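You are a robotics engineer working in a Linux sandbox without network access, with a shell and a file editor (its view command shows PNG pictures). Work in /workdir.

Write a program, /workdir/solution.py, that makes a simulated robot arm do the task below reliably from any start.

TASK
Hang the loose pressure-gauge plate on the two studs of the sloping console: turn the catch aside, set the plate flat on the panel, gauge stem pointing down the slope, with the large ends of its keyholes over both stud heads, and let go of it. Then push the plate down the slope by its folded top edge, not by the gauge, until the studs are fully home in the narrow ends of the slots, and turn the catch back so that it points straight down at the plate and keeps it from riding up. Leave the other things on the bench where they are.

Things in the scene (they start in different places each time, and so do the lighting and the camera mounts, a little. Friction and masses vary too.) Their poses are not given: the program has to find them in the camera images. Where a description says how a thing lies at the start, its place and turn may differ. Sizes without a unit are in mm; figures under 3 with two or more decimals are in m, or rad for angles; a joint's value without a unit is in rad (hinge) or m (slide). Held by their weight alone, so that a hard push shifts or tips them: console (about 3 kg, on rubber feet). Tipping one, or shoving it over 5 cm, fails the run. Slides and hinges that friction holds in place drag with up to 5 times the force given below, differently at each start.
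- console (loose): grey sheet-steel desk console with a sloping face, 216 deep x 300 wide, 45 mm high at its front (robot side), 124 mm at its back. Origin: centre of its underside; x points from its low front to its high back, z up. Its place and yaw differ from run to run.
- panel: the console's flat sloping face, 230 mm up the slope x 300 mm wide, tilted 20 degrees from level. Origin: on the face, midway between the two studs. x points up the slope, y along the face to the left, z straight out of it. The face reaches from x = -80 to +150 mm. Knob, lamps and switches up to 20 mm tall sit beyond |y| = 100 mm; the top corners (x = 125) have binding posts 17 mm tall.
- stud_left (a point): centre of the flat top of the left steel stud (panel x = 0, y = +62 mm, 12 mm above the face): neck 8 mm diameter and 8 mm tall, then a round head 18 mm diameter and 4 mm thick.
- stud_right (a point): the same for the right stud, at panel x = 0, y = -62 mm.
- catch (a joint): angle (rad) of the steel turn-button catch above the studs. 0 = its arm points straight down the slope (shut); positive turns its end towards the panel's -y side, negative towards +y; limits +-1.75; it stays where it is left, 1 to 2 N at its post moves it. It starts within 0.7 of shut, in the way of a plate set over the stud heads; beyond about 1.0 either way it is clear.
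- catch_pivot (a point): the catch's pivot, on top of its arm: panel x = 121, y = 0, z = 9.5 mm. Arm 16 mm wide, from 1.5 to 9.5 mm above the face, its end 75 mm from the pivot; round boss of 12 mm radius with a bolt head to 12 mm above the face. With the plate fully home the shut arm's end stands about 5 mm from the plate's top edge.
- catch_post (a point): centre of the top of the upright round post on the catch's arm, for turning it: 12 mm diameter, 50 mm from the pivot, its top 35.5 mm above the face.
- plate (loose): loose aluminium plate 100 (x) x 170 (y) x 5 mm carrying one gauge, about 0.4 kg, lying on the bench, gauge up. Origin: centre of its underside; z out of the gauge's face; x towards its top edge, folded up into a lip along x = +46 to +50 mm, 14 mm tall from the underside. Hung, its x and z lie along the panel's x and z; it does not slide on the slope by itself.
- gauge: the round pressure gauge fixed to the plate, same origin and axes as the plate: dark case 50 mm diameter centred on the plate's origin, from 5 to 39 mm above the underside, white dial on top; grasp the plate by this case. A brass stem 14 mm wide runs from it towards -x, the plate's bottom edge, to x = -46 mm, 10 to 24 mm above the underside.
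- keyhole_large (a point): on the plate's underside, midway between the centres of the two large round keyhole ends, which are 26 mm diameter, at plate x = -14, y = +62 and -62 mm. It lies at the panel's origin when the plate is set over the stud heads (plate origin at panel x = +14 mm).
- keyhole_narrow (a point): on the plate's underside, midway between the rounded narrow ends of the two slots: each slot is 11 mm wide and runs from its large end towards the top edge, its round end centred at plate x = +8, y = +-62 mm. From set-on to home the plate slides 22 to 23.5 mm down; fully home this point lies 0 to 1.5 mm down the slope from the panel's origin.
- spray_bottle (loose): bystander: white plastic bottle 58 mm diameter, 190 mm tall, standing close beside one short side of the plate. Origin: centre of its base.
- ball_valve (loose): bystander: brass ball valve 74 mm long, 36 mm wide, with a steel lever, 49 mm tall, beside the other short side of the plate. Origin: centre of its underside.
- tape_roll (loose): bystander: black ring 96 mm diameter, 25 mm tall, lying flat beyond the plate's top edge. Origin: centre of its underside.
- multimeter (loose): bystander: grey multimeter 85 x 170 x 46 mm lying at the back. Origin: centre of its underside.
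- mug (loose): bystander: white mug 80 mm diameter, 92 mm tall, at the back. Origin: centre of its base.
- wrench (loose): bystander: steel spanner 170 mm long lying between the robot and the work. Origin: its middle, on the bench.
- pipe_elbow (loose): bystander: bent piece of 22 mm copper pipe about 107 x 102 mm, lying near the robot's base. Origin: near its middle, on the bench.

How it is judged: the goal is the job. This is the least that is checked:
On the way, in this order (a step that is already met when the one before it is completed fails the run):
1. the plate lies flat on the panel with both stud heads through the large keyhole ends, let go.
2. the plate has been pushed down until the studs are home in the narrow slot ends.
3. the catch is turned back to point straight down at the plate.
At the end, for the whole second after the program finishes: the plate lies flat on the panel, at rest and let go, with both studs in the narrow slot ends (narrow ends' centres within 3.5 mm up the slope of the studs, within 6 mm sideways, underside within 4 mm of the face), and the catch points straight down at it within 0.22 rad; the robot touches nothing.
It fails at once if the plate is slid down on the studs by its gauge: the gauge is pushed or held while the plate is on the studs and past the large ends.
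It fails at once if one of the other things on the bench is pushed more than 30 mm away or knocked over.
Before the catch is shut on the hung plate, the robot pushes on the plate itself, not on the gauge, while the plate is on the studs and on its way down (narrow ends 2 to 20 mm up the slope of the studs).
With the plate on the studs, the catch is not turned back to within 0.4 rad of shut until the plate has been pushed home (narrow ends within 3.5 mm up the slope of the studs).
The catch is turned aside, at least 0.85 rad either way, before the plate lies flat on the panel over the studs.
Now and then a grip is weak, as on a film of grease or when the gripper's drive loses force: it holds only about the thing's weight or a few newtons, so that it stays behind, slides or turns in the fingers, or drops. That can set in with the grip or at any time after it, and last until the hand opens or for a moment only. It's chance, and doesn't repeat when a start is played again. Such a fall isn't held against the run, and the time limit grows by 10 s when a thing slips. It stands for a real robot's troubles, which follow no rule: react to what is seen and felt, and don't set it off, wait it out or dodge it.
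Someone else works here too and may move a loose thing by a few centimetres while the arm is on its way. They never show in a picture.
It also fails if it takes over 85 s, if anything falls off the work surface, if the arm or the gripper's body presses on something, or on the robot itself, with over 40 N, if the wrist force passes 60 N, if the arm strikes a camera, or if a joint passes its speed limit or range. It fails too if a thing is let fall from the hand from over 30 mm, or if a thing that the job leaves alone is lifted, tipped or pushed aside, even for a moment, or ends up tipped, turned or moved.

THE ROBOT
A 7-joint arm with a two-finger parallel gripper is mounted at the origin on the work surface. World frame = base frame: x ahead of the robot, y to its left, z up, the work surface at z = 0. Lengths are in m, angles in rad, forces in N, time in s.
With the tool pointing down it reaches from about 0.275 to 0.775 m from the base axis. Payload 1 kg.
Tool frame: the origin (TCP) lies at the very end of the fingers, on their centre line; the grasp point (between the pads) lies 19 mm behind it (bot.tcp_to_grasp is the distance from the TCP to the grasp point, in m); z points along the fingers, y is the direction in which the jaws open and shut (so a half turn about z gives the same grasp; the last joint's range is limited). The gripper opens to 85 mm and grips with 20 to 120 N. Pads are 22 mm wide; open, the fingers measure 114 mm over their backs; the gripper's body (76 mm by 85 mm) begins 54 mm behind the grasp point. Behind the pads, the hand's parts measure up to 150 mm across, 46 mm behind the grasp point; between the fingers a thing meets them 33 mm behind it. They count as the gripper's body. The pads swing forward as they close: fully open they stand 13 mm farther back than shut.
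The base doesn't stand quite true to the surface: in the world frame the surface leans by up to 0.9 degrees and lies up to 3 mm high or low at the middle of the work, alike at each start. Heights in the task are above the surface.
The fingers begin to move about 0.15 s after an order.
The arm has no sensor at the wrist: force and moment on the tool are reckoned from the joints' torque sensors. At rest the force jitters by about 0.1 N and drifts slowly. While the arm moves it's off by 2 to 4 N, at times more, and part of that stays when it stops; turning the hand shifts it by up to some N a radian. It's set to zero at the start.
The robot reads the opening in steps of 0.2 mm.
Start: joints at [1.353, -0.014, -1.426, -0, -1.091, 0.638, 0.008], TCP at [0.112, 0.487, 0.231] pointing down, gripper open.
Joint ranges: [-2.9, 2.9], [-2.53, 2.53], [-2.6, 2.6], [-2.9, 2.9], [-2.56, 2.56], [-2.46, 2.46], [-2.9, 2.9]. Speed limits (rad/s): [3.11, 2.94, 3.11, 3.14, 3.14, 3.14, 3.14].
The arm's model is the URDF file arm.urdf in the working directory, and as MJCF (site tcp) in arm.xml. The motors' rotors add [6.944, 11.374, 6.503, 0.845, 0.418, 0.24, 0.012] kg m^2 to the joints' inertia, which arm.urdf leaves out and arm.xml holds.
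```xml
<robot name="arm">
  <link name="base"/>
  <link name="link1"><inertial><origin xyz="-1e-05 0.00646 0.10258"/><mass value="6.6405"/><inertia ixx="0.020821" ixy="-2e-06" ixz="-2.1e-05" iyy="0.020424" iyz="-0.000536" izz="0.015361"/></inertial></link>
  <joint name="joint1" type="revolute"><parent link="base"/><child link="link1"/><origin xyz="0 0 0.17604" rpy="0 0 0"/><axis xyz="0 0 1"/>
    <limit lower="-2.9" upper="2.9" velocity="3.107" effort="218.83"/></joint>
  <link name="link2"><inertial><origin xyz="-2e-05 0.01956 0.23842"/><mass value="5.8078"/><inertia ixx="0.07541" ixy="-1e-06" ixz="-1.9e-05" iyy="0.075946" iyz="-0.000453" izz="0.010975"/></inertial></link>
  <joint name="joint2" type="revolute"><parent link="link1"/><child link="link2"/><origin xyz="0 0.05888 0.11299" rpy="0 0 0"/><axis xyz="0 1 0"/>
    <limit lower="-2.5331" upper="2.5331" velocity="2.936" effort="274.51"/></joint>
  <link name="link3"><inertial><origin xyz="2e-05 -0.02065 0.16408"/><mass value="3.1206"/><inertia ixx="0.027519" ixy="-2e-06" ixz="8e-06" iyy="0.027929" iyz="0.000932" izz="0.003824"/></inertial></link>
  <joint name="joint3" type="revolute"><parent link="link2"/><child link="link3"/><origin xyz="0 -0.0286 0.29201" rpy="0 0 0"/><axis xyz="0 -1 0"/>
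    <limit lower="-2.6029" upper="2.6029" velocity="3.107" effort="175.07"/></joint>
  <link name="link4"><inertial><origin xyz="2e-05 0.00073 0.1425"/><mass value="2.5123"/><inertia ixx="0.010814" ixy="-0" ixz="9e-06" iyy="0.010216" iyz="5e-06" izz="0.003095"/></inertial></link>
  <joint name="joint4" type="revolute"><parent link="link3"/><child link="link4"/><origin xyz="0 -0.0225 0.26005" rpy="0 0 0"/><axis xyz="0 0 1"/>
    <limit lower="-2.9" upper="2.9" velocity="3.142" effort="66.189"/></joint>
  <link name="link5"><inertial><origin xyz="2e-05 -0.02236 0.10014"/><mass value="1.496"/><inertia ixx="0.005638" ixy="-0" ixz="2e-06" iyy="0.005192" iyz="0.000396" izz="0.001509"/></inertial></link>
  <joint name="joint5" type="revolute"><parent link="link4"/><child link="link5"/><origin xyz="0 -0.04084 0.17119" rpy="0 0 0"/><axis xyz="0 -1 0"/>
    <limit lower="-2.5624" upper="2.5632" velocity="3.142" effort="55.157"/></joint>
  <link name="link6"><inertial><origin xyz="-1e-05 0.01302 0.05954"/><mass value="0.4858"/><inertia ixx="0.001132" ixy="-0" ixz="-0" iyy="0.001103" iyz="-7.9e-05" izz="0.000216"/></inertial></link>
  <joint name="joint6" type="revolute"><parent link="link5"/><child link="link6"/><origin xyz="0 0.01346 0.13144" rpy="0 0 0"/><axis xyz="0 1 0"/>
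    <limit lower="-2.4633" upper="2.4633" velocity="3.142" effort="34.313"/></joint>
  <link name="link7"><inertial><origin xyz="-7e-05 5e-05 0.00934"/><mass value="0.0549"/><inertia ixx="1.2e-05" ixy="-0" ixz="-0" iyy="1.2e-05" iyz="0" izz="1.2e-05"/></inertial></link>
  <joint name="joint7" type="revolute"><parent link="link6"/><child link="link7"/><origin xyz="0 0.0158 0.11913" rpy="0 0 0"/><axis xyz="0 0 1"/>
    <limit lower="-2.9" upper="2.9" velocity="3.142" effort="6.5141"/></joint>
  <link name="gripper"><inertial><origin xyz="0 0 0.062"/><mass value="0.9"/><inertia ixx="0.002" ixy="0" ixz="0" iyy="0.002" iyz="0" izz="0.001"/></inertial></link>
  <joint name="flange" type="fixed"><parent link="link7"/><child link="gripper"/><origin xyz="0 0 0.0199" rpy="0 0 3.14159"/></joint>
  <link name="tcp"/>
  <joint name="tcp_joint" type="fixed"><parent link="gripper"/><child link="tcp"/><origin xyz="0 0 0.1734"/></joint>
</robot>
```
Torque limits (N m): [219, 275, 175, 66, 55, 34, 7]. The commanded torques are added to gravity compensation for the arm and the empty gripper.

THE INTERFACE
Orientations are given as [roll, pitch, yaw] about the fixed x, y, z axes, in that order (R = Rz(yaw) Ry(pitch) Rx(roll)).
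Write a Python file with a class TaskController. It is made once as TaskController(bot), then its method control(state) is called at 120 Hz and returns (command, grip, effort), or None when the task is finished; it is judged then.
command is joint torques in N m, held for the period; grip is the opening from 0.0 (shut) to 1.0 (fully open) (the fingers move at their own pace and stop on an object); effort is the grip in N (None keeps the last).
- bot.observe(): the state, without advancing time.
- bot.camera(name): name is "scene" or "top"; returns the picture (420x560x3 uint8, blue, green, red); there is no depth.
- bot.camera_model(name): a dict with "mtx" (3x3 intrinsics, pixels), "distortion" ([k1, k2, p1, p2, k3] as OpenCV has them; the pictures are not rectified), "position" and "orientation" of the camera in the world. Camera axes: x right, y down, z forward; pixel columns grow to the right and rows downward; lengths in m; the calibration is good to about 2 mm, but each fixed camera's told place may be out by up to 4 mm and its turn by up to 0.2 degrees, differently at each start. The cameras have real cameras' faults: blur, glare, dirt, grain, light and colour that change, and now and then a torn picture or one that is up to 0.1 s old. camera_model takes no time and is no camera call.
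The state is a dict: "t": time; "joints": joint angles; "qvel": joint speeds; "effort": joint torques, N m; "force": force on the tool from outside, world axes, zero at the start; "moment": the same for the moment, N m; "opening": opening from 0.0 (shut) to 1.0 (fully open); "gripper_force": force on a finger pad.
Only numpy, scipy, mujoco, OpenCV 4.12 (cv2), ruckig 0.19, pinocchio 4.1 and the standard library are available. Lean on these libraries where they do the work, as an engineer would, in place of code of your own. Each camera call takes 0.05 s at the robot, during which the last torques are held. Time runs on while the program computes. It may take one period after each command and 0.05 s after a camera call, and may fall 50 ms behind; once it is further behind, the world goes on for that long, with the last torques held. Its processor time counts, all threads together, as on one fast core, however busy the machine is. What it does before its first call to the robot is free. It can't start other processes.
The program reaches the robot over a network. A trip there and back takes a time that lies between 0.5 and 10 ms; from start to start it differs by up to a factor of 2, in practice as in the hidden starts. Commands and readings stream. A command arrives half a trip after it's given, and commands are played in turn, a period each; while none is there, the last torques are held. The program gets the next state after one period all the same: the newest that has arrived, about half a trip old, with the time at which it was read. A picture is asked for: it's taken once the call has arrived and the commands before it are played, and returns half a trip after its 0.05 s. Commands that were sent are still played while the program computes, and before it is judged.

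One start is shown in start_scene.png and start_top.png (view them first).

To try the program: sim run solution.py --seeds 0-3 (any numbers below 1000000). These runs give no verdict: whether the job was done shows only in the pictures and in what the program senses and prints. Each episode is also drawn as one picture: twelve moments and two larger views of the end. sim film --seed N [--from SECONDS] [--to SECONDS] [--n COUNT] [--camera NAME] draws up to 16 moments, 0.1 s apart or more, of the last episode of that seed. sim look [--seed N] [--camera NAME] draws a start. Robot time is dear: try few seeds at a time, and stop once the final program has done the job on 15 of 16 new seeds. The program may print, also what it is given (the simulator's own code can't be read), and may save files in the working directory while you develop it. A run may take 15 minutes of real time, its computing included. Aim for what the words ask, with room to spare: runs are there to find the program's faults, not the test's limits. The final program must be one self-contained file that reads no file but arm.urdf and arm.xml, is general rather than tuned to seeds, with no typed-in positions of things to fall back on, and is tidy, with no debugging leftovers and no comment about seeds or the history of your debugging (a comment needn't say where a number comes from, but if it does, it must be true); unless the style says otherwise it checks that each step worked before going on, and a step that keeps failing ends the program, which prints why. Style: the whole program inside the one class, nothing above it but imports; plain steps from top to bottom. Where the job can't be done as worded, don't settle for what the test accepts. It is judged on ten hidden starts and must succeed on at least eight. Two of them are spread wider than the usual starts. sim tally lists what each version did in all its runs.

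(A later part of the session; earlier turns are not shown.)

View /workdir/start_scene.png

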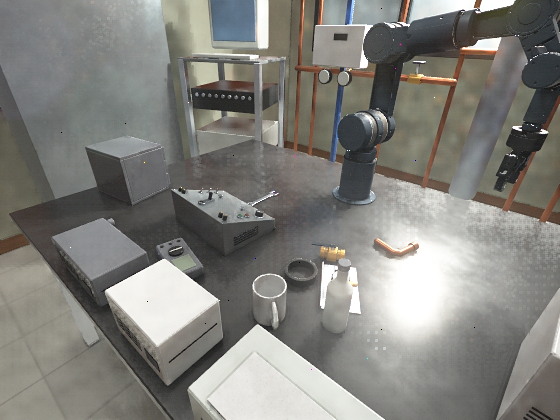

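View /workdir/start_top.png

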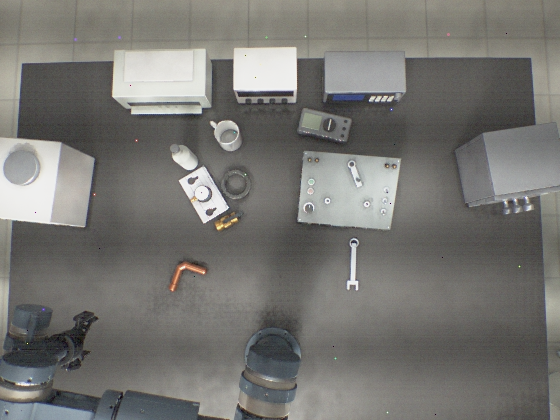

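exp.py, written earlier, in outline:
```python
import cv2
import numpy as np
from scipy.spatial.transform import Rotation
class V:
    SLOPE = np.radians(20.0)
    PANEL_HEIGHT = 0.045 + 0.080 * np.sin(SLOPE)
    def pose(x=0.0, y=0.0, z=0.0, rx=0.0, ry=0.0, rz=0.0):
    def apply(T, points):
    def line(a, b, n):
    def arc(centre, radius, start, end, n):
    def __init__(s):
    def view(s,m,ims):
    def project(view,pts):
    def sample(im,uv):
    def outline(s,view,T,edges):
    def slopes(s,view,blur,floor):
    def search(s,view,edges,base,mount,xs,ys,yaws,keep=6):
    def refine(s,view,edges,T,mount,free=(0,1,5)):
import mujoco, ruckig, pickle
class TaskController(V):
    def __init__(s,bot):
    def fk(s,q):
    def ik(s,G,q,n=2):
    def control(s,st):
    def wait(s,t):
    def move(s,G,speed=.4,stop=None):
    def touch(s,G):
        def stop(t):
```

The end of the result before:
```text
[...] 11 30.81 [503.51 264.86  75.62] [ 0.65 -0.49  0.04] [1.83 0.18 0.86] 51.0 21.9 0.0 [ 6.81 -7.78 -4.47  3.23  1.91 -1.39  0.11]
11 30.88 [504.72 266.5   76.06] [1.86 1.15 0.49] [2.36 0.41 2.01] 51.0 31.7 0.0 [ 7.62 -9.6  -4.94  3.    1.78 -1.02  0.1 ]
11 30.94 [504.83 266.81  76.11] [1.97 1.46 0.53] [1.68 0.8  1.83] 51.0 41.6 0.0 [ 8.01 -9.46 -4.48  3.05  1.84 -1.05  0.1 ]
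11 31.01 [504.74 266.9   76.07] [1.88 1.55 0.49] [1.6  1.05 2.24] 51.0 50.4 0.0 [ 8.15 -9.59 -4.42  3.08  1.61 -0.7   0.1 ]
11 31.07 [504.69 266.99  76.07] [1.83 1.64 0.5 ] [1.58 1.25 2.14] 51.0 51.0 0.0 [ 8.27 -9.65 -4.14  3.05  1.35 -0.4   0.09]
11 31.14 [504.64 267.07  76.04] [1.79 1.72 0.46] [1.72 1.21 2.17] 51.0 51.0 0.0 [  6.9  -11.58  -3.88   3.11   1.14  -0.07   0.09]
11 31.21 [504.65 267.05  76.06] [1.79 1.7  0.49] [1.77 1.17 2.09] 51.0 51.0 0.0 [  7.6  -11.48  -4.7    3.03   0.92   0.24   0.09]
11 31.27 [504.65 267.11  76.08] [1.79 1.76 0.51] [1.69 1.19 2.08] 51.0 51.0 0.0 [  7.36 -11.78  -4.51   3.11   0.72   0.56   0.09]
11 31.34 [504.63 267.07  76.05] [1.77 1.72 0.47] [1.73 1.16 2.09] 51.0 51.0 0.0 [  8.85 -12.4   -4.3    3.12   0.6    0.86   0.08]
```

```bash
cd /workdir; cat > fr.py <<'E'
import pickle,numpy as np,mujoco,sys
from scipy.signal import savgol_filter as sg
np.set_printoptions(precision=3,suppress=True,linewidth=200)
m=mujoco.MjModel.from_xml_path('arm.xml');d=mujoco.MjData(m);m.opt.gravity[:]=0
for f in sys.argv[1:]:
    L=pickle.load(open(f,'rb'))
    if isinstance(L,dict): L=L['log']
    q,v,tau=[np.array([l[k] for l in L]) for k in('joints','qvel','tau')]
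    a=sg(v,15,2,deriv=1,delta=1/120,axis=0);v=sg(v,15,2,axis=0);tau=sg(np.roll(tau,1,0),15,2,axis=0);r=[]
    for i in range(len(q)):
        d.qpos[:]=q[i];d.qvel[:]=v[i];d.qacc[:]=a[i];mujoco.mj_inverse(m,d);r.append(tau[i]-d.qfrc_inverse)
    r=np.array(r);ef=np.array([l['effort'] for l in L])
    for j in range(7):
        k=abs(v[:,j])>.03
        s=np.sign(v[k,j]);A=np.c_[s,v[k,j],np.ones(k.sum()),s*abs(ef[k,j])]
        x=np.linalg.lstsq(A[:,:3],r[k,j])[0];y=np.linalg.lstsq(A,r[k,j])[0];print(j+1,k.sum(),x,np.std(A[:,:3]@x-r[k,j]).round(2),y,np.std(A@y-r[k,j]).round(2))
E
python3 fr.py data/log.pkl
cat > tk.py <<'E'
from exp import *
np.set_printoptions(precision=2,suppress=True,linewidth=200)
s=TaskController(None);q0=np.array([1.353,-0.014,-1.426,0,-1.091,0.638,0.008]);D=s.pose(rx=np.pi)
for c in([0,0,0,0,.6,1,0],[0,0,0,0,1,1,0],[0,0,0,0,0,1,0]):
  s.c=np.array(c);s.c0=s.c@q0;print(c)
  for x,y,z,yaw,t,a in[(.36,.05,.07,0,1,0),(.3,.05,.25,0,1,0),(.38,-.42,.1,.3,1,1.45),(.38,.35,.1,-.3,1,-1.45),(.7,.3,.12,0,1,0),(.62,-.38,0,0,0,0),(.62,-.38,.24,0,0,0),(.3,0,0,0,0,0)]:
    G=s.pose(x,y,z,rz=yaw)@s.pose(ry=-t*s.SLOPE)@s.pose(rz=a)@D;q=q0.copy();q[0]=np.arctan2(y,x);A=s.fk(q)[0];dr=Rotation.from_matrix(G[:3,:3]@A[:3,:3].T).as_rotvec()
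    for u in np.linspace(0,1,50):
        T=s.pose(0,0,0,*(dr*u))@A;T[:3,3]=A[:3,3]*(1-u)+u*G[:3,3];q=s.ik(T,q)
    print((x,y,z,t),q,np.linalg.norm(s.fk(q)[0]-G).round(3),s.d.xpos[[3,5,6],2])
E
python3 tk.py
```

```text
1 968 [ 7.621  4.536 -0.011] 0.37 [ 7.53   4.505 -0.011  0.01 ] 0.36
2 1906 [16.736 11.194 -0.034] 1.15 [16.091 10.949  0.263  0.023] 1.05
3 1837 [ 9.603  6.669 -0.03 ] 0.52 [ 9.428  6.675 -0.096  0.006] 0.52
4 271 [ 3.035  1.458 -0.009] 0.05 [2.79  1.488 0.08  0.065] 0.05
5 1481 [ 1.996  0.742 -0.   ] 0.04 [ 1.916  0.733 -0.064  0.035] 0.04
6 1274 [ 1.348  0.392 -0.   ] 0.04 [1.255 0.371 0.003 0.065] 0.04
7 1014 [0.347 0.221 0.   ] 0.0 [ 0.347  0.221 -0.    -0.002] 0.0
[0, 0, 0, 0, 0.6, 1, 0]
(0.36, 0.05, 0.07, 1) [ 0.24 -1.16 -2.63 -0.08 -0.85  0.49  0.25] 0.0 [0.41 0.45 0.36]
(0.3, 0.05, 0.25, 1) [ 0.34 -1.24 -2.25 -0.12 -1.13  0.66  0.3 ] 0.0 [0.38 0.62 0.55]
(0.38, -0.42, 0.1, 1) [-1.08  0.12 -1.62  0.35 -0.85  0.49 -2.9 ] 0.0 [0.58 0.49 0.39]
(0.38, 0.35, 0.1, 1) [ 1.02 -0.08 -1.85 -0.35 -0.82  0.48  2.85] 0.0 [0.58 0.51 0.4 ]
(0.7, 0.3, 0.12, 1) [ 0.5   0.52 -1.13 -0.18 -0.75  0.43  0.54] 0.0 [0.54 0.51 0.42]
(0.62, -0.38, 0, 0) [-0.54  0.91 -0.76 -0.   -0.93  0.54 -0.54] 0.0 [0.47 0.43 0.31]
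(0.62, -0.38, 0.24, 0) [-0.54  0.74 -0.56  0.   -1.16  0.68 -0.54] 0.046 [0.51 0.62 0.52]
(0.3, 0, 0, 0) [ 0.01 -0.69 -2.46  0.   -0.87  0.5   0.01] 0.0 [0.51 0.43 0.31]
[0, 0, 0, 0, 1, 1, 0]
(0.36, 0.05, 0.07, 1) [ 0.24 -1.13 -2.6  -0.08 -0.89  0.44  0.25] 0.0 [0.41 0.46 0.36]
(0.3, 0.05, 0.25, 1) [ 0.34 -1.24 -2.25 -0.12 -1.13  0.67  0.3 ] 0.0 [0.38 0.62 0.55]
(0.38, -0.42, 0.1, 1) [-1.08  0.14 -1.6   0.35 -0.9   0.45 -2.9 ] 0.0 [0.58 0.49 0.39]
(0.38, 0.35, 0.1, 1) [ 1.02 -0.06 -1.82 -0.35 -0.88  0.43  2.85] 0.0 [0.58 0.51 0.4 ]
(0.7, 0.3, 0.12, 1) [ 0.5   0.54 -1.09 -0.18 -0.83  0.38  0.54] 0.0 [0.54 0.52 0.42]
(0.62, -0.38, 0, 0) [-0.54  0.92 -0.74 -0.   -0.97  0.51 -0.54] 0.0 [0.47 0.43 0.31]
(0.62, -0.38, 0.24, 0) [-0.54  1.07  0.02  0.   -1.27  0.82 -0.54] 0.0 [0.43 0.64 0.55]
(0.3, 0, 0, 0) [ 0.01 -0.66 -2.44  0.   -0.91  0.46  0.01] 0.0 [0.52 0.43 0.31]
[0, 0, 0, 0, 0, 1, 0]
(0.36, 0.05, 0.07, 1) [ 0.24 -1.26 -2.7  -0.08 -0.73  0.64  0.24] 0.0 [0.38 0.44 0.36]
(0.3, 0.05, 0.25, 1) [ 0.34 -1.22 -2.24 -0.12 -1.16  0.64  0.3 ] 0.0 [0.39 0.62 0.55]
(0.38, -0.42, 0.1, 1) [-1.07  0.08 -1.7   0.35 -0.67  0.64 -2.9 ] 0.0 [0.58 0.48 0.39]
(0.38, 0.35, 0.1, 1) [ 1.   -0.13 -1.92 -0.35 -0.64  0.64  2.85] 0.0 [0.58 0.5  0.4 ]
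(0.7, 0.3, 0.12, 1) [ 0.49  0.47 -1.25 -0.18 -0.48  0.64  0.54] 0.0 [0.55 0.5  0.42]
(0.62, -0.38, 0, 0) [-0.54  0.86 -0.85 -0.   -0.79  0.64 -0.54] 0.0 [0.48 0.42 0.31]
(0.62, -0.38, 0.24, 0) [-0.54  0.76 -0.49  0.   -1.25  0.64 -0.54] 0.044 [0.5  0.64 0.53]
(0.3, 0, 0, 0) [ 0.01 -0.76 -2.52  0.   -0.74  0.64  0.01] 0.0 [0.5  0.42 0.31]
```

```bash
cd /workdir; cat > solution.py <<'E'
import cv2
import mujoco
import numpy as np
import ruckig
from scipy.spatial.transform import Rotation


class TaskController:
    """Hangs the gauge plate on the console's studs and shuts the catch.

    The job is a generator that yields once per control period. Poses are 4x4
    transforms. The hand's pose has its origin at the TCP, y along the jaws and
    z pointing back up the fingers, so it is parallel to what it works on.
    """

    DT = 1 / 120
    TRIES = 3

    # The parts (m, rad).
    SLOPE = np.radians(20)
    PANEL_HEIGHT = 0.045 + 0.080 * np.sin(SLOPE)
    STUD_Y = 0.062
    PIVOT_X = 0.121
    POST_RADIUS = 0.050
    CATCH_ASIDE = 1.5
    SET_ON_X = 0.0145
    HOME_X = -0.009
    LIP_X = 0.050
    GRASP_Z = 0.007

    # The robot. The bench's height and lean under its base were measured by touch.
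    BENCH_HEIGHT = 0.0025
    BENCH_ROLL = -0.0129
    STROKE = 0.085
    PAD_HALF_WIDTH = 0.011
    TRAVEL_Z = 0.235
    DRY_FRICTION = np.array([7.0, 15.0, 8.7, 2.7, 1.8, 1.2, 0.32])
    VISCOUS_FRICTION = np.array([4.5, 11.0, 6.7, 1.4, 0.7, 0.4, 0.2])
    EXTRA_INERTIA = np.array([0, 0, 0, 0.1, 0.1, 0.05, 0.004])
    POSTURE = np.array([0, 0, -0.765, 0, 1, 0, 0])

    def __init__(self, bot):
        cv2.setNumThreads(1)
        self.bot = bot
        self.model = mujoco.MjModel.from_xml_path("arm.xml")
        self.model.opt.gravity[:] = 0
        self.data = mujoco.MjData(self.model)
        self.bench = self.pose(z=self.BENCH_HEIGHT, rx=self.BENCH_ROLL)
        self.foot_to_panel = self.pose(z=self.PANEL_HEIGHT, ry=-self.SLOPE)
        self.build_outlines()
        self.camera_shift = {"top": np.zeros(3), "scene": np.zeros(3)}
        self.state = self.hand = self.q = None
        self.panel = self.plate = self.catch = None
        self.qvel = np.zeros(7)
        self.error_sum = np.zeros(7)
        self.gap, self.effort, self.payload = self.STROKE, 20.0, 0.0
        self.steps = self.job()

    def control(self, state):
        self.state = state
        self.hand = self.kinematics(state["joints"])[0]
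        if self.q is None:
            self.q = np.array(state["joints"])
        previous = self.q
        try:
            next(self.steps)
        except StopIteration:
            return None
        except RuntimeError as reason:
            print(f"Stopped: {reason}.")
            return None
        return self.torques(previous), self.gap / self.STROKE, self.effort

    # ------------------------------------------------------------------ the job

    def job(self):
        yield from self.survey()
        yield from self.feel_stud()
        yield from self.turn_catch(np.copysign(self.CATCH_ASIDE, self.catch))
        yield from self.pick_plate()
        yield from self.carry_plate()
        yield from self.set_plate_on_studs()
        yield from self.push_plate_home()
        yield from self.turn_catch(0.0)
        print("Done")

    def survey(self):
        view = yield from self.look()
        xs, ys = np.arange(0.22, 0.8, 0.009), np.arange(-0.55, 0.55, 0.009)
        score, self.panel = yield from self.locate(view, self.face_edges, self.bench, xs, ys, np.arange(-1, 1, 0.06), self.foot_to_panel)
        score, self.plate = yield from self.locate(view, self.plate_edges, self.bench, xs, ys, np.arange(-np.pi, np.pi, 0.1))
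        self.note('survey',self.panel,self.plate,self.see_catch(view))

    def inspect_console(self):
        yield from self.travel(self.panel @ self.pose(x=-0.04, z=0.12))
        view = yield from self.look()
        yield from self.see_console(view)
        self.catch = self.see_catch(view)
        self.note('catch',self.catch)
        return view

    def see_console(self, view):
        foot = self.panel @ np.linalg.inv(self.foot_to_panel)
        near = np.arange(-0.08, 0.081, 0.008)
        score, panel = yield from self.locate(view, self.face_edges, foot, near, near, np.arange(-0.4, 0.41, 0.05), self.foot_to_panel)
        self.note('console',score,np.linalg.inv(self.panel)@panel)
        if score > 0.45 and self.distance(panel, self.panel) > 0.003:
            self.panel = panel

    def feel_stud(self):
        self.gap = 0.044
        yield from self.inspect_console()
        for yaw in (np.pi / 4, -np.pi / 4):
            stud = self.panel @ self.pose(y=-self.STUD_Y, rz=yaw)
            yield from self.move(stud @ self.pose(z=0.024))
            yield from self.move(stud @ self.pose(z=0.003), 0.06, limit=12)
            yield from self.centre_jaws()
            across = stud[:3, 1]
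            miss = across @ (self.hand[:3, 3] - stud[:3, 3])
            self.note('stud',miss*1e3,self.opening()*1e3)
            level = np.array([1, 1, 0]) * across
            other = (self.panel @ self.pose(rz=-yaw))[:3, 1]
            level = np.cross(other, self.bench[:3, 2])
            shift = level * miss / (level @ across)
            self.panel[:3, 3] += shift
            self.camera_shift["top"] += shift
            yield from self.set_jaws(0.044)
            yield from self.move(self.target() @ self.pose(z=0.021))

    def centre_jaws(self):
        yield from self.wait(0.15)
        start, rest, offset = self.target(), self.state["force"], 0.0
        self.effort = 20.0
        for _ in range(round(1.9 / self.DT)):
            self.gap = max(self.gap - 0.028 * self.DT, 0.008)
            push = start[:3, 1] @ (self.state["force"] - rest)
            push -= np.clip(push, -0.7, 0.7)
            offset += np.clip(0.0015 * push, -0.02, 0.02) * self.DT
            self.q = self.solve(start @ self.pose(y=offset), self.q)
            yield

    def at_post(self, angle, z=0.016):
        return self.panel @ self.pose(self.PIVOT_X - self.POST_RADIUS * np.cos(angle),
                                      -self.POST_RADIUS * np.sin(angle), z, rz=0.7 * angle)

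    def turn_catch(self, goal):
        start = self.catch
        self.gap = 0.040
        yield from self.move(self.at_post(start, 0.055))
        yield from self.move(self.at_post(start), 0.08, limit=12)
        yield from self.set_jaws(0.014)
        yield from self.follow(lambda u: self.at_post(start + u * (goal - start)), 0.2 * abs(goal - start), 0.22, limit=20)
        yield from self.set_jaws(0.036)
        yield from self.move(self.target() @ self.pose(z=0.045))
        yield from self.inspect_console()

    def see_plate(self, view):
        near = np.arange(-0.08, 0.081, 0.008)
        score, plate = yield from self.locate(view, self.plate_edges, self.plate, near, near, np.arange(-0.6, 0.61, 0.1))
        self.note('plate',score,np.linalg.inv(self.plate)@plate)
        if score > 0.6:
            self.plate = plate

    def pick_plate(self):
        self.gap = 0.072
        yield from self.see_plate((yield from self.look()))
        yield from self.travel(self.plate @ self.pose(z=self.TRAVEL_Z))
        yield from self.see_plate((yield from self.look()))
        yield from self.move(self.plate @ self.pose(z=0.055))
        yield from self.see_plate((yield from self.look()))
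        yield from self.move(self.plate @ self.pose(z=self.GRASP_Z), 0.08, limit=12)
        yield from self.set_jaws(0.0, 60.0)
        self.note('grip',self.opening()*1e3,self.state['force'],self.state['gripper_force'])
        self.payload = 3.9

    def carry_plate(self):
        yield from self.move(self.plate @ self.pose(z=0.025))
        yield from self.look()
        self.note('lift',self.opening()*1e3,self.state['force'],self.state['gripper_force'])
        yield from self.travel(self.panel @ self.pose(x=self.SET_ON_X, z=0.055))
        yield from self.look()
        self.note('hover',self.opening()*1e3,self.state['force'],self.state['gripper_force'])

    def set_plate_on_studs(self):
        seat = self.panel @ self.pose(x=self.SET_ON_X, z=self.GRASP_Z)
        yield from self.move(seat @ self.pose(z=0.02), 0.08, limit=12)
        r = yield from self.move(seat @ self.pose(z=-0.005), 0.018, limit=7)
        self.note('seat',r,np.linalg.inv(seat)@self.hand)
        self.payload = 0.0
        yield from self.set_jaws(0.072)
        yield from self.move(seat @ self.pose(z=0.05))
        self.plate = self.panel @ self.pose(x=self.SET_ON_X)
        yield from self.see_plate((yield from self.inspect_console()))

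    def push_plate_home(self):
        self.gap = 0.020
        behind = self.panel @ self.pose(x=0.087, z=0.004)
        yield from self.move(behind @ self.pose(z=0.05))
        yield from self.move(behind, 0.08, limit=12)
        end = self.panel @ self.pose(x=self.HOME_X + self.LIP_X + self.PAD_HALF_WIDTH, z=0.004)
        r = yield from self.move(end @ self.pose(x=-0.005), 0.018, limit=11)
        self.note('push',r,np.linalg.inv(end)@self.hand)
        yield from self.move(self.target() @ self.pose(x=0.008))
        yield from self.move(self.target() @ self.pose(z=0.05))
        self.plate = self.panel @ self.pose(x=self.HOME_X)
        yield from self.see_plate((yield from self.inspect_console()))

    # ------------------------------------------------------------------- seeing

    def build_outlines(self):
        """Edge points with their tangents, drawn in mm with the part on their left."""
        def line(a, b, count):
            a, b = np.array(a), np.array(b)
            points = a + np.linspace(0.05, 0.95, count)[:, None] * (b - a)
            return np.c_[points / 1000, np.tile((b - a) / np.linalg.norm(b - a), (count, 1))]

        def arc(centre, radius, start, end, count):
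            a = start + (np.arange(count) + 0.5) / count * (end - start)
            points = centre + radius * np.c_[np.cos(a), np.sin(a), 0 * a]
            return np.c_[points / 1000, np.sign(end - start) * np.c_[-np.sin(a), np.cos(a), 0 * a]]

        def keyhole(y):
            return np.vstack([arc((-14, y, 4), 13, 5.7, 0.58, 14), arc((8, y, 4), 5.5, 1.2, -1.2, 2),
                              line((0, y + 5.5, 4), (8, y + 5.5, 4), 2),
                              line((8, y - 5.5, 4), (0, y - 5.5, 4), 2)])

        self.face_edges = np.vstack([
            line((-80, -150, 0), (150, -150, 0), 24), line((150, -150, 0), (150, 150, 0), 30),
            line((150, 150, 0), (-80, 150, 0), 24), line((-80, 150, 0), (-80, -150, 0), 30)])
        self.plate_edges = np.vstack([
            line((-50, -85, 5), (46, -85, 5), 12), line((50, -85, 10), (50, 85, 10), 20),
            line((46, 85, 5), (-50, 85, 5), 12), line((-50, 85, 5), (-50, -85, 5), 20),
            keyhole(-62), keyhole(62)])
        self.catch_edges = np.vstack([
            line((-75, -8, 9.5), (-12, -8, 9.5), 14), line((-12, 8, 9.5), (-75, 8, 9.5), 14),
            line((-75, 6, 9.5), (-75, -6, 9.5), 3)])

    def look(self, name="top"):
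        """A rectified grey picture, averaged against grain and tears, and its projection matrix."""
        yield from self.wait(0.12)
        frames = []
        for _ in range(5):
            frames.append(cv2.cvtColor(self.bot.camera(name), cv2.COLOR_BGR2GRAY))
            self.state = self.bot.observe()
            yield
        grey = np.sort(frames, axis=0)[1:-1].mean(axis=0, dtype=np.float32)
        camera = self.bot.camera_model(name)
        matrix = camera["mtx"]
        maps = cv2.initUndistortRectifyMap(matrix, camera["distortion"], None, matrix,
                                           grey.shape[::-1], cv2.CV_32FC1)
        turn = Rotation.from_euler("xyz", camera["orientation"]).as_matrix().T
        eye = camera["position"] + self.camera_shift[name]
        return {"grey": cv2.remap(grey, *maps, cv2.INTER_CUBIC), "eye": eye,
                "projection": matrix @ np.c_[turn, -turn @ eye]}

    def project(self, view, frame, points):
        rays = self.transform(view["projection"] @ frame, points)
        return rays[..., :2] / rays[..., 2:]

    def outline(self, view, frame, edges):
        """The pixels of an edge model and their inward normals."""
        pixels = self.project(view, frame, edges[:, :3])
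        along = self.project(view, frame, edges[:, :3] + 0.001 * edges[:, 3:]) - pixels
        return pixels, np.c_[along[:, 1], -along[:, 0]] / np.linalg.norm(along, axis=1)[:, None]

    @staticmethod
    def sample(image, pixels):
        return cv2.remap(image, pixels.astype(np.float32), None, cv2.INTER_LINEAR,
                         borderMode=cv2.BORDER_REPLICATE)

    @staticmethod
    def gradients(view, blur, floor):
        """Brightness gradients, levelled so that faint and strong edges count alike."""
        grey = cv2.GaussianBlur(view["grey"], (0, 0), blur)
        gx, gy = cv2.Sobel(grey, -1, 1, 0, scale=1 / 8), cv2.Sobel(grey, -1, 0, 1, scale=1 / 8)
        size = cv2.magnitude(gx, gy) + floor
        return cv2.merge([gx / size, gy / size])

    def locate(self, view, edges, plane, xs, ys, yaws, mount=np.eye(4)):
        """Searches a grid of poses on a plane for an outline; returns (share seen, pose)."""
        field = self.gradients(view, 1.3, 2.0)
        grid = np.stack(np.meshgrid(xs, ys, [0.0]), axis=-1).reshape(-1, 3)
        shifts = (grid @ (view["projection"] @ plane)[:, :3].T).astype(np.float32)
        found = []
        for yaw in yaws:
            frame = plane @ self.pose(rz=yaw) @ mount
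            rays = self.transform(view["projection"] @ frame, edges[::2, :3]).astype(np.float32)
            middle = plane @ self.pose(*grid.mean(axis=0), rz=yaw) @ mount
            normals = self.outline(view, middle, edges[::2])[1].astype(np.float32)
            u, v, w = (shifts[:, i, None] + rays[:, i] for i in range(3))
            seen = cv2.remap(field, u / w, v / w, cv2.INTER_NEAREST)
            scores = seen.reshape(len(grid), -1) @ normals.ravel()
            found.append((scores.max(), plane @ self.pose(*grid[scores.argmax()], rz=yaw)))
            yield
        fits = []
        for _, frame in sorted(found, key=lambda fit: -fit[0])[:5]:
            fits.append(self.refine(view, edges, frame, mount))
            yield
        return max(fits, key=lambda fit: fit[0])

    def refine(self, view, edges, frame, mount=np.eye(4), free=(0, 1, 5)):
        """Fits an outline to the nearest edges along the free axes; returns (share seen, pose)."""
        axes = np.eye(6)[list(free)]
        for reach in (4, 3, 2, 2):
            pixels, normals = self.outline(view, frame @ mount, edges)
            steps = np.arange(-reach - 0.75, reach + 0.76, 0.25)
            profiles = self.sample(view["grey"], pixels[:, None] + steps[:, None] * normals[:, None])
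            rise, steps = profiles[:, 6:] - profiles[:, :-6], steps[3:-3]
            best = (rise * np.exp(-0.5 * (steps / reach) ** 2)).argmax(axis=1)[:, None]
            peak = np.take_along_axis(rise, best, axis=1)
            crest = np.maximum(rise - peak / 2, 0) * (abs(steps - steps[best]) <= 1.25) + 1e-9
            offsets = crest @ steps / crest.sum(axis=1)
            weights = contrast = np.clip(peak[:, 0] / 12, 0, 1)
            nudged = [self.project(view, frame @ self.pose(*1e-4 * axis) @ mount, edges[:, :3])
                      for axis in axes]
            # The last unknown is how far the bright side bleeds over the edge.
            slopes = np.c_[((nudged - pixels) * normals).sum(axis=2).T / 1e-4, np.ones(len(edges))]
            for _ in range(6):
                fit = np.linalg.lstsq(slopes * weights[:, None], offsets * weights, rcond=None)[0]
                misses = offsets - slopes @ fit
                weights = contrast / np.sqrt(1 + (misses / 0.6) ** 4)
            frame = frame @ self.pose(*fit[:-1] @ axes)
        return np.mean(contrast * (abs(misses) < 0.8)), frame @ mount

    def see_catch(self, view):
        """The catch's angle, from the edges of its arm and its dark post."""
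        field = self.gradients(view, 0.6, 6.0)
        dark = cv2.GaussianBlur(view["grey"], (0, 0), 3.0) - cv2.GaussianBlur(view["grey"], (0, 0), 1.2)
        angles, arm, post = np.arange(-1.76, 1.77, 0.02), [], []
        for angle in angles:
            frame = self.panel @ self.pose(x=self.PIVOT_X, rz=angle)
            pixels, normals = self.outline(view, frame, self.catch_edges)
            arm.append(abs((self.sample(field, pixels[None])[0] * normals).sum(axis=1)).mean())
            post.append(self.project(view, frame, [-self.POST_RADIUS, 0, 0.028]))
        post = self.sample(dark, np.array([post]))[0]
        return angles[np.argmax(arm / np.max(arm) + 0.6 * post / max(post.max(), 5.0))]

    # ------------------------------------------------------------------- moving

    def wait(self, seconds):
        for _ in range(round(seconds / self.DT)):
            yield

    def opening(self):
        return self.state["opening"] * self.STROKE

    def set_jaws(self, gap, effort=20.0):
        """Moves the fingers and waits until they stand still."""
        self.gap, self.effort = gap, effort
        yield from self.wait(0.2)
        for _ in range(20):
            before = self.opening()
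            yield from self.wait(0.07)
            if abs(self.opening() - before) < 0.0003:
                return

    def travel(self, goal):
        """Moves to a pose, over the top of everything on the bench unless it is near."""
        start = self.target()
        if np.linalg.norm((goal - start)[:2, 3]) > 0.22:
            for end in (start, goal):
                yield from self.move(self.pose(z=max(self.TRAVEL_Z - end[2, 3], 0)) @ end)
        yield from self.move(goal)

    def move(self, goal, speed=0.4, limit=25.0):
        start = self.target()
        turn = Rotation.from_matrix(start[:3, :3].T @ goal[:3, :3]).as_rotvec()
        shift = (goal - start)[:3, 3]
        return (yield from self.follow(
            lambda u: self.pose(*u * shift) @ start @ self.pose(0, 0, 0, *u * turn),
            self.distance(start, goal), speed, limit))

    def follow(self, path, length, speed, limit):
        """Follows path(0..1); returns False if a force over the limit stops the hand."""
        if length < 1e-5:
            return True
        request, timing = ruckig.InputParameter(1), ruckig.Trajectory(1)
        request.target_position, request.max_velocity = [length], [speed]
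        request.max_acceleration, request.max_jerk = [1.2], [10.0]
        ruckig.Ruckig(1).calculate(request, timing)
        rest = self.state["force"]
        for t in np.arange(self.DT, timing.duration + self.DT, self.DT):
            self.q = self.solve(path(timing.at_time(t)[0][0] / length), self.q)
            yield
            if np.linalg.norm(self.state["force"] - rest) > limit:
                return False
        return True

    def target(self):
        """The pose that the hand is being held at."""
        return self.kinematics(self.q)[0]

    def kinematics(self, q):
        self.data.qpos[:] = q
        mujoco.mj_kinematics(self.model, self.data)
        mujoco.mj_comPos(self.model, self.data)
        tcp, hand, jacobian = self.data.site("tcp"), np.eye(4), np.zeros((6, 7))
        hand[:3, :3], hand[:3, 3] = tcp.xmat.reshape(3, 3) * [1, -1, -1], tcp.xpos
        mujoco.mj_jacSite(self.model, self.data, jacobian[:3], jacobian[3:], tcp.id)
        return hand, jacobian

    def solve(self, goal, q):
        """Newton steps from q to a nearby pose, with joint 5 bent in step with the elbow."""
        for _ in range(2):
            hand, jacobian = self.kinematics(q)
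            turn = Rotation.from_matrix(goal[:3, :3] @ hand[:3, :3].T).as_rotvec()
            error = np.r_[(goal - hand)[:3, 3], turn, -self.POSTURE @ q]
            q = q + np.linalg.solve(np.vstack([jacobian, self.POSTURE]), error)
        return q

    def torques(self, previous):
        """Inverse dynamics with PID feedback, plus joint friction and the load's weight."""
        qvel = (self.q - previous) / self.DT
        error = previous - self.state["joints"]
        self.error_sum = np.clip(self.error_sum + error * self.DT, -0.005, 0.005)
        feedback = 700 * error + 42 * (self.qvel - self.state["qvel"]) + 3000 * self.error_sum
        jacobian = self.kinematics(self.state["joints"])[1]
        self.data.qvel[:] = qvel
        self.data.qacc[:] = np.clip((qvel - self.qvel) / self.DT, -10, 10) + feedback
        mujoco.mj_inverse(self.model, self.data)
        self.qvel = qvel
        friction = self.DRY_FRICTION * np.tanh(qvel / 0.01) + self.VISCOUS_FRICTION * qvel
        return (self.data.qfrc_inverse + self.EXTRA_INERTIA * feedback + friction
                + self.payload * jacobian[2])

    # ----------------------------------------------------------------- geometry

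    @staticmethod
    def pose(x=0.0, y=0.0, z=0.0, rx=0.0, ry=0.0, rz=0.0):
        """A transform from a shift and a rotation vector."""
        frame = np.eye(4)
        frame[:3, :3] = cv2.Rodrigues(np.array([rx, ry, rz], float))[0]
        frame[:3, 3] = x, y, z
        return frame

    @staticmethod
    def transform(frame, points):
        return np.asarray(points) @ frame[:3, :3].T + frame[:3, 3]

    @staticmethod
    def distance(a, b):
        """How far apart two poses are, with a radian counted as 0.25 m."""
        turn = Rotation.from_matrix(a[:3, :3].T @ b[:3, :3]).magnitude()
        return max(np.linalg.norm((a - b)[:3, 3]), 0.25 * turn)
E
cat > devtail.py <<'E'

import pickle
_Base = TaskController
class TaskController(_Base):
    def __init__(s, bot):
        super().__init__(bot); s.log=[]; s.views=[]
    def note(s,*a):
        o=[]
        for x in a:
            if isinstance(x,np.ndarray) and x.shape==(4,4):
                x=np.r_[x[:3,3]*1e3,np.degrees(Rotation.from_matrix(x[:3,:3]).as_rotvec())]
            if isinstance(x,np.ndarray): x='['+' '.join('%.1f'%v for v in x)+']'
            elif isinstance(x,(float,np.floating)): x='%.2f'%x
            o.append(str(x))
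        print('%.1f'%s.state['t'],*o)
    def look(s,name='top'):
        v=yield from super().look(name)
        rec=dict(t=s.state['t'],hand=s.hand,q=s.q,panel=None if s.panel is None else s.panel.copy(),plate=s.plate,payload=s.payload);rec[name]=v
        if BOTH: rec['scene']=yield from super().look('scene')
        s.views.append(rec); return v
    def control(s,st):
        r=super().control(st)
        if r is None:
            k='%.5f'%s.bot.camera_model('top')['position'][0];print('KEY',k)
            pickle.dump(dict(log=s.log,views=s.views),open('data/r_%s.pkl'%k,'wb'))
        else: s.log.append(dict(st,tau=r[0],q=s.q,hand=s.hand,ref=s.target(),gap=s.gap,payload=s.payload))
        return r
E
cat > run.sh <<'E'
#!/bin/bash
cd /workdir; (cat solution.py; echo "BOTH=${BOTH:-0}"; cat devtail.py) > dev.py
sim run dev.py --seeds $1 > run.log; python3 - <<'P'
import re,os
t=open('run.log').read()
for b in re.split(r'(?m)^(?=seed \d+:)',t):
    s=re.match(r'seed (\d+):',b);k=re.search(r'KEY ([\d.]+)',b)
    if s and k: os.rename(f'data/r_{k[1]}.pkl',f'data/r{s[1]}.pkl')
P
grep -v KEY run.log | sed 's/(forces smoothed.*limit)//'
E
chmod +x run.sh; time BOTH=1 ./run.sh 0-3
```

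```text
seed 0: stopped at 27.63 s: the force at the wrist passed 60 N (27.63 s)
  peaks : {'wrist_N': 60.12, 'joint_speed': 0.69}
  printed:
    1.7 survey [444.6 207.1 72.2 -2.7 -20.0 -10.9] [512.2 -257.6 5.8 -0.7 0.3 41.2] 0.52
    5.0 console 0.98 [0.0 0.0 -0.0 -0.0 -0.0 -0.0]
    5.0 catch 0.50
    8.5 stud 0.83 15.93
    13.4 stud -3.71 15.93
    20.9 console 1.00 [-0.0 -0.0 0.0 -0.0 -0.0 -0.0]
    20.9 catch 1.46
    21.8 plate 1.00 [-3.7 1.5 -0.0 -0.0 0.0 0.0]
    25.1 plate 0.62 [10.7 -50.1 0.0 -0.0 -0.0 20.4]
    27.0 plate 0.48 [8.6 50.4 0.0 -0.0 0.0 -19.2]
seed 1: ran (53.82 s, 0.18 s of it while the program computed)
  peaks : {'wrist_N': 31.19, 'joint_speed': 0.62}
  printed:
    1.7 survey [478.8 -206.6 77.5 1.1 -19.9 10.3] [470.0 298.5 -1.4 -0.7 -0.0 -2.9] 0.08
    5.9 console 0.94 [-0.0 0.0 0.0 -0.0 -0.0 -0.0]
    5.9 catch 0.10
    9.4 stud -8.10 15.93
    14.3 stud -5.85 15.93
    21.9 console 0.95 [-0.1 0.1 0.0 -0.0 -0.0 -0.0]
    21.9 catch 1.46
    22.9 plate 0.97 [3.9 -9.2 0.0 -0.0 -0.0 -0.0]
    26.4 plate 0.66 [-0.6 -0.1 0.0 -0.0 0.0 0.7]
    28.3 plate 0.75 [0.4 0.2 0.0 -0.0 -0.0 -0.5]
    29.5 grip 48.37 [-4.8 1.8 32.6] 61.77
    30.4 lift 48.37 [-2.6 2.7 5.2] 62.12
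    34.7 hover 48.37 [-3.9 0.6 -4.6] 62.42
    36.3 seat False [-0.4 0.4 0.9 0.1 0.0 -0.1]
    39.0 console 0.95 [-0.0 0.1 0.0 -0.0 -0.0 -0.0]
    39.0 catch 1.46
    39.1 plate 0.90 [-0.4 -0.5 -0.0 0.0 -0.0 -0.2]
    43.0 push False [-1.0 -0.2 0.1 -0.1 -0.4 -0.1]
    45.6 console 0.95 [-0.1 0.1 0.0 -0.0 -0.0 -0.0]
    45.6 catch 1.46
    45.7 plate 0.91 [-0.1 -0.6 0.0 0.0 -0.0 0.2]
    52.3 console 0.95 [-0.1 0.1 0.0 -0.0 -0.0 -0.0]
    52.3 catch 0.04
    Done
seed 2: stopped at 7.85 s: the force at the wrist passed 60 N (7.85 s)
  peaks : {'wrist_N': 60.08, 'joint_speed': 0.62}; upsets: ['console was moved 19 mm at 5.4 s']
  printed:
    1.7 survey [536.4 167.1 72.7 -2.4 -20.0 -9.1] [584.4 -283.2 6.2 -0.7 -0.4 -61.8] 0.12
    5.2 console 0.89 [0.1 -0.1 -0.0 0.0 0.0 0.0]
    5.2 catch 0.08
seed 3: ran (53.52 s, 0.24 s of it while the program computed)
  peaks : {'wrist_N': 21.41, 'joint_speed': 0.73}; upsets: ['console was moved 25 mm at 3.9 s']
  printed:
    1.7 survey [438.8 -278.5 78.5 -0.4 -20.0 2.0] [582.6 146.0 0.6 -0.7 -0.3 -41.8] 0.34
    6.0 console 0.97 [-6.5 -24.1 2.4 0.0 -0.0 0.0]
    6.0 catch 0.36
    9.5 stud 2.23 15.93
    14.4 stud 1.63 15.93
    21.9 console 0.99 [0.1 -0.0 -0.0 -0.0 -0.0 -0.0]
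    21.9 catch 1.48
    22.9 plate 1.00 [-2.2 1.7 0.0 -0.0 0.0 0.0]
    26.2 plate 0.68 [0.2 -0.3 -0.0 -0.0 -0.0 -0.3]
    28.1 plate 0.60 [0.3 0.0 -0.0 -0.0 -0.0 -0.2]
    29.3 grip 48.37 [0.3 -2.9 20.6] 63.11
    30.1 lift 48.37 [-0.3 -2.6 -4.8] 62.57
    34.4 hover 48.37 [-0.5 -2.7 -5.8] 62.51
    36.0 seat False [-0.6 0.5 0.8 0.0 0.0 -0.1]
    38.7 console 1.00 [0.0 0.0 -0.0 -0.0 -0.0 -0.0]
    38.7 catch 1.48
    38.8 plate 0.98 [-1.9 0.6 0.0 -0.0 0.0 0.1]
    42.6 push False [-0.8 -0.3 -0.0 -0.1 -0.2 -0.1]
    45.2 console 0.99 [0.1 0.0 -0.0 -0.0 -0.0 -0.0]
    45.2 catch 1.48
    45.4 plate 0.93 [-0.8 0.8 -0.0 0.0 -0.0 -0.1]
    52.0 console 0.99 [0.1 0.0 -0.0 -0.0 -0.0 -0.0]
    52.0 catch 0.02
    Done
seed 0 drawn, picture: /workdir/pics/film_31_0.png
seed 1 drawn, picture: /workdir/pics/film_31_1.png
seed 2 drawn, picture: /workdir/pics/film_31_2.png
seed 3 drawn, picture: /workdir/pics/film_31_3.png
4 run

real	1m37.259s
user	0m0.066s
sys	0m0.012s
```

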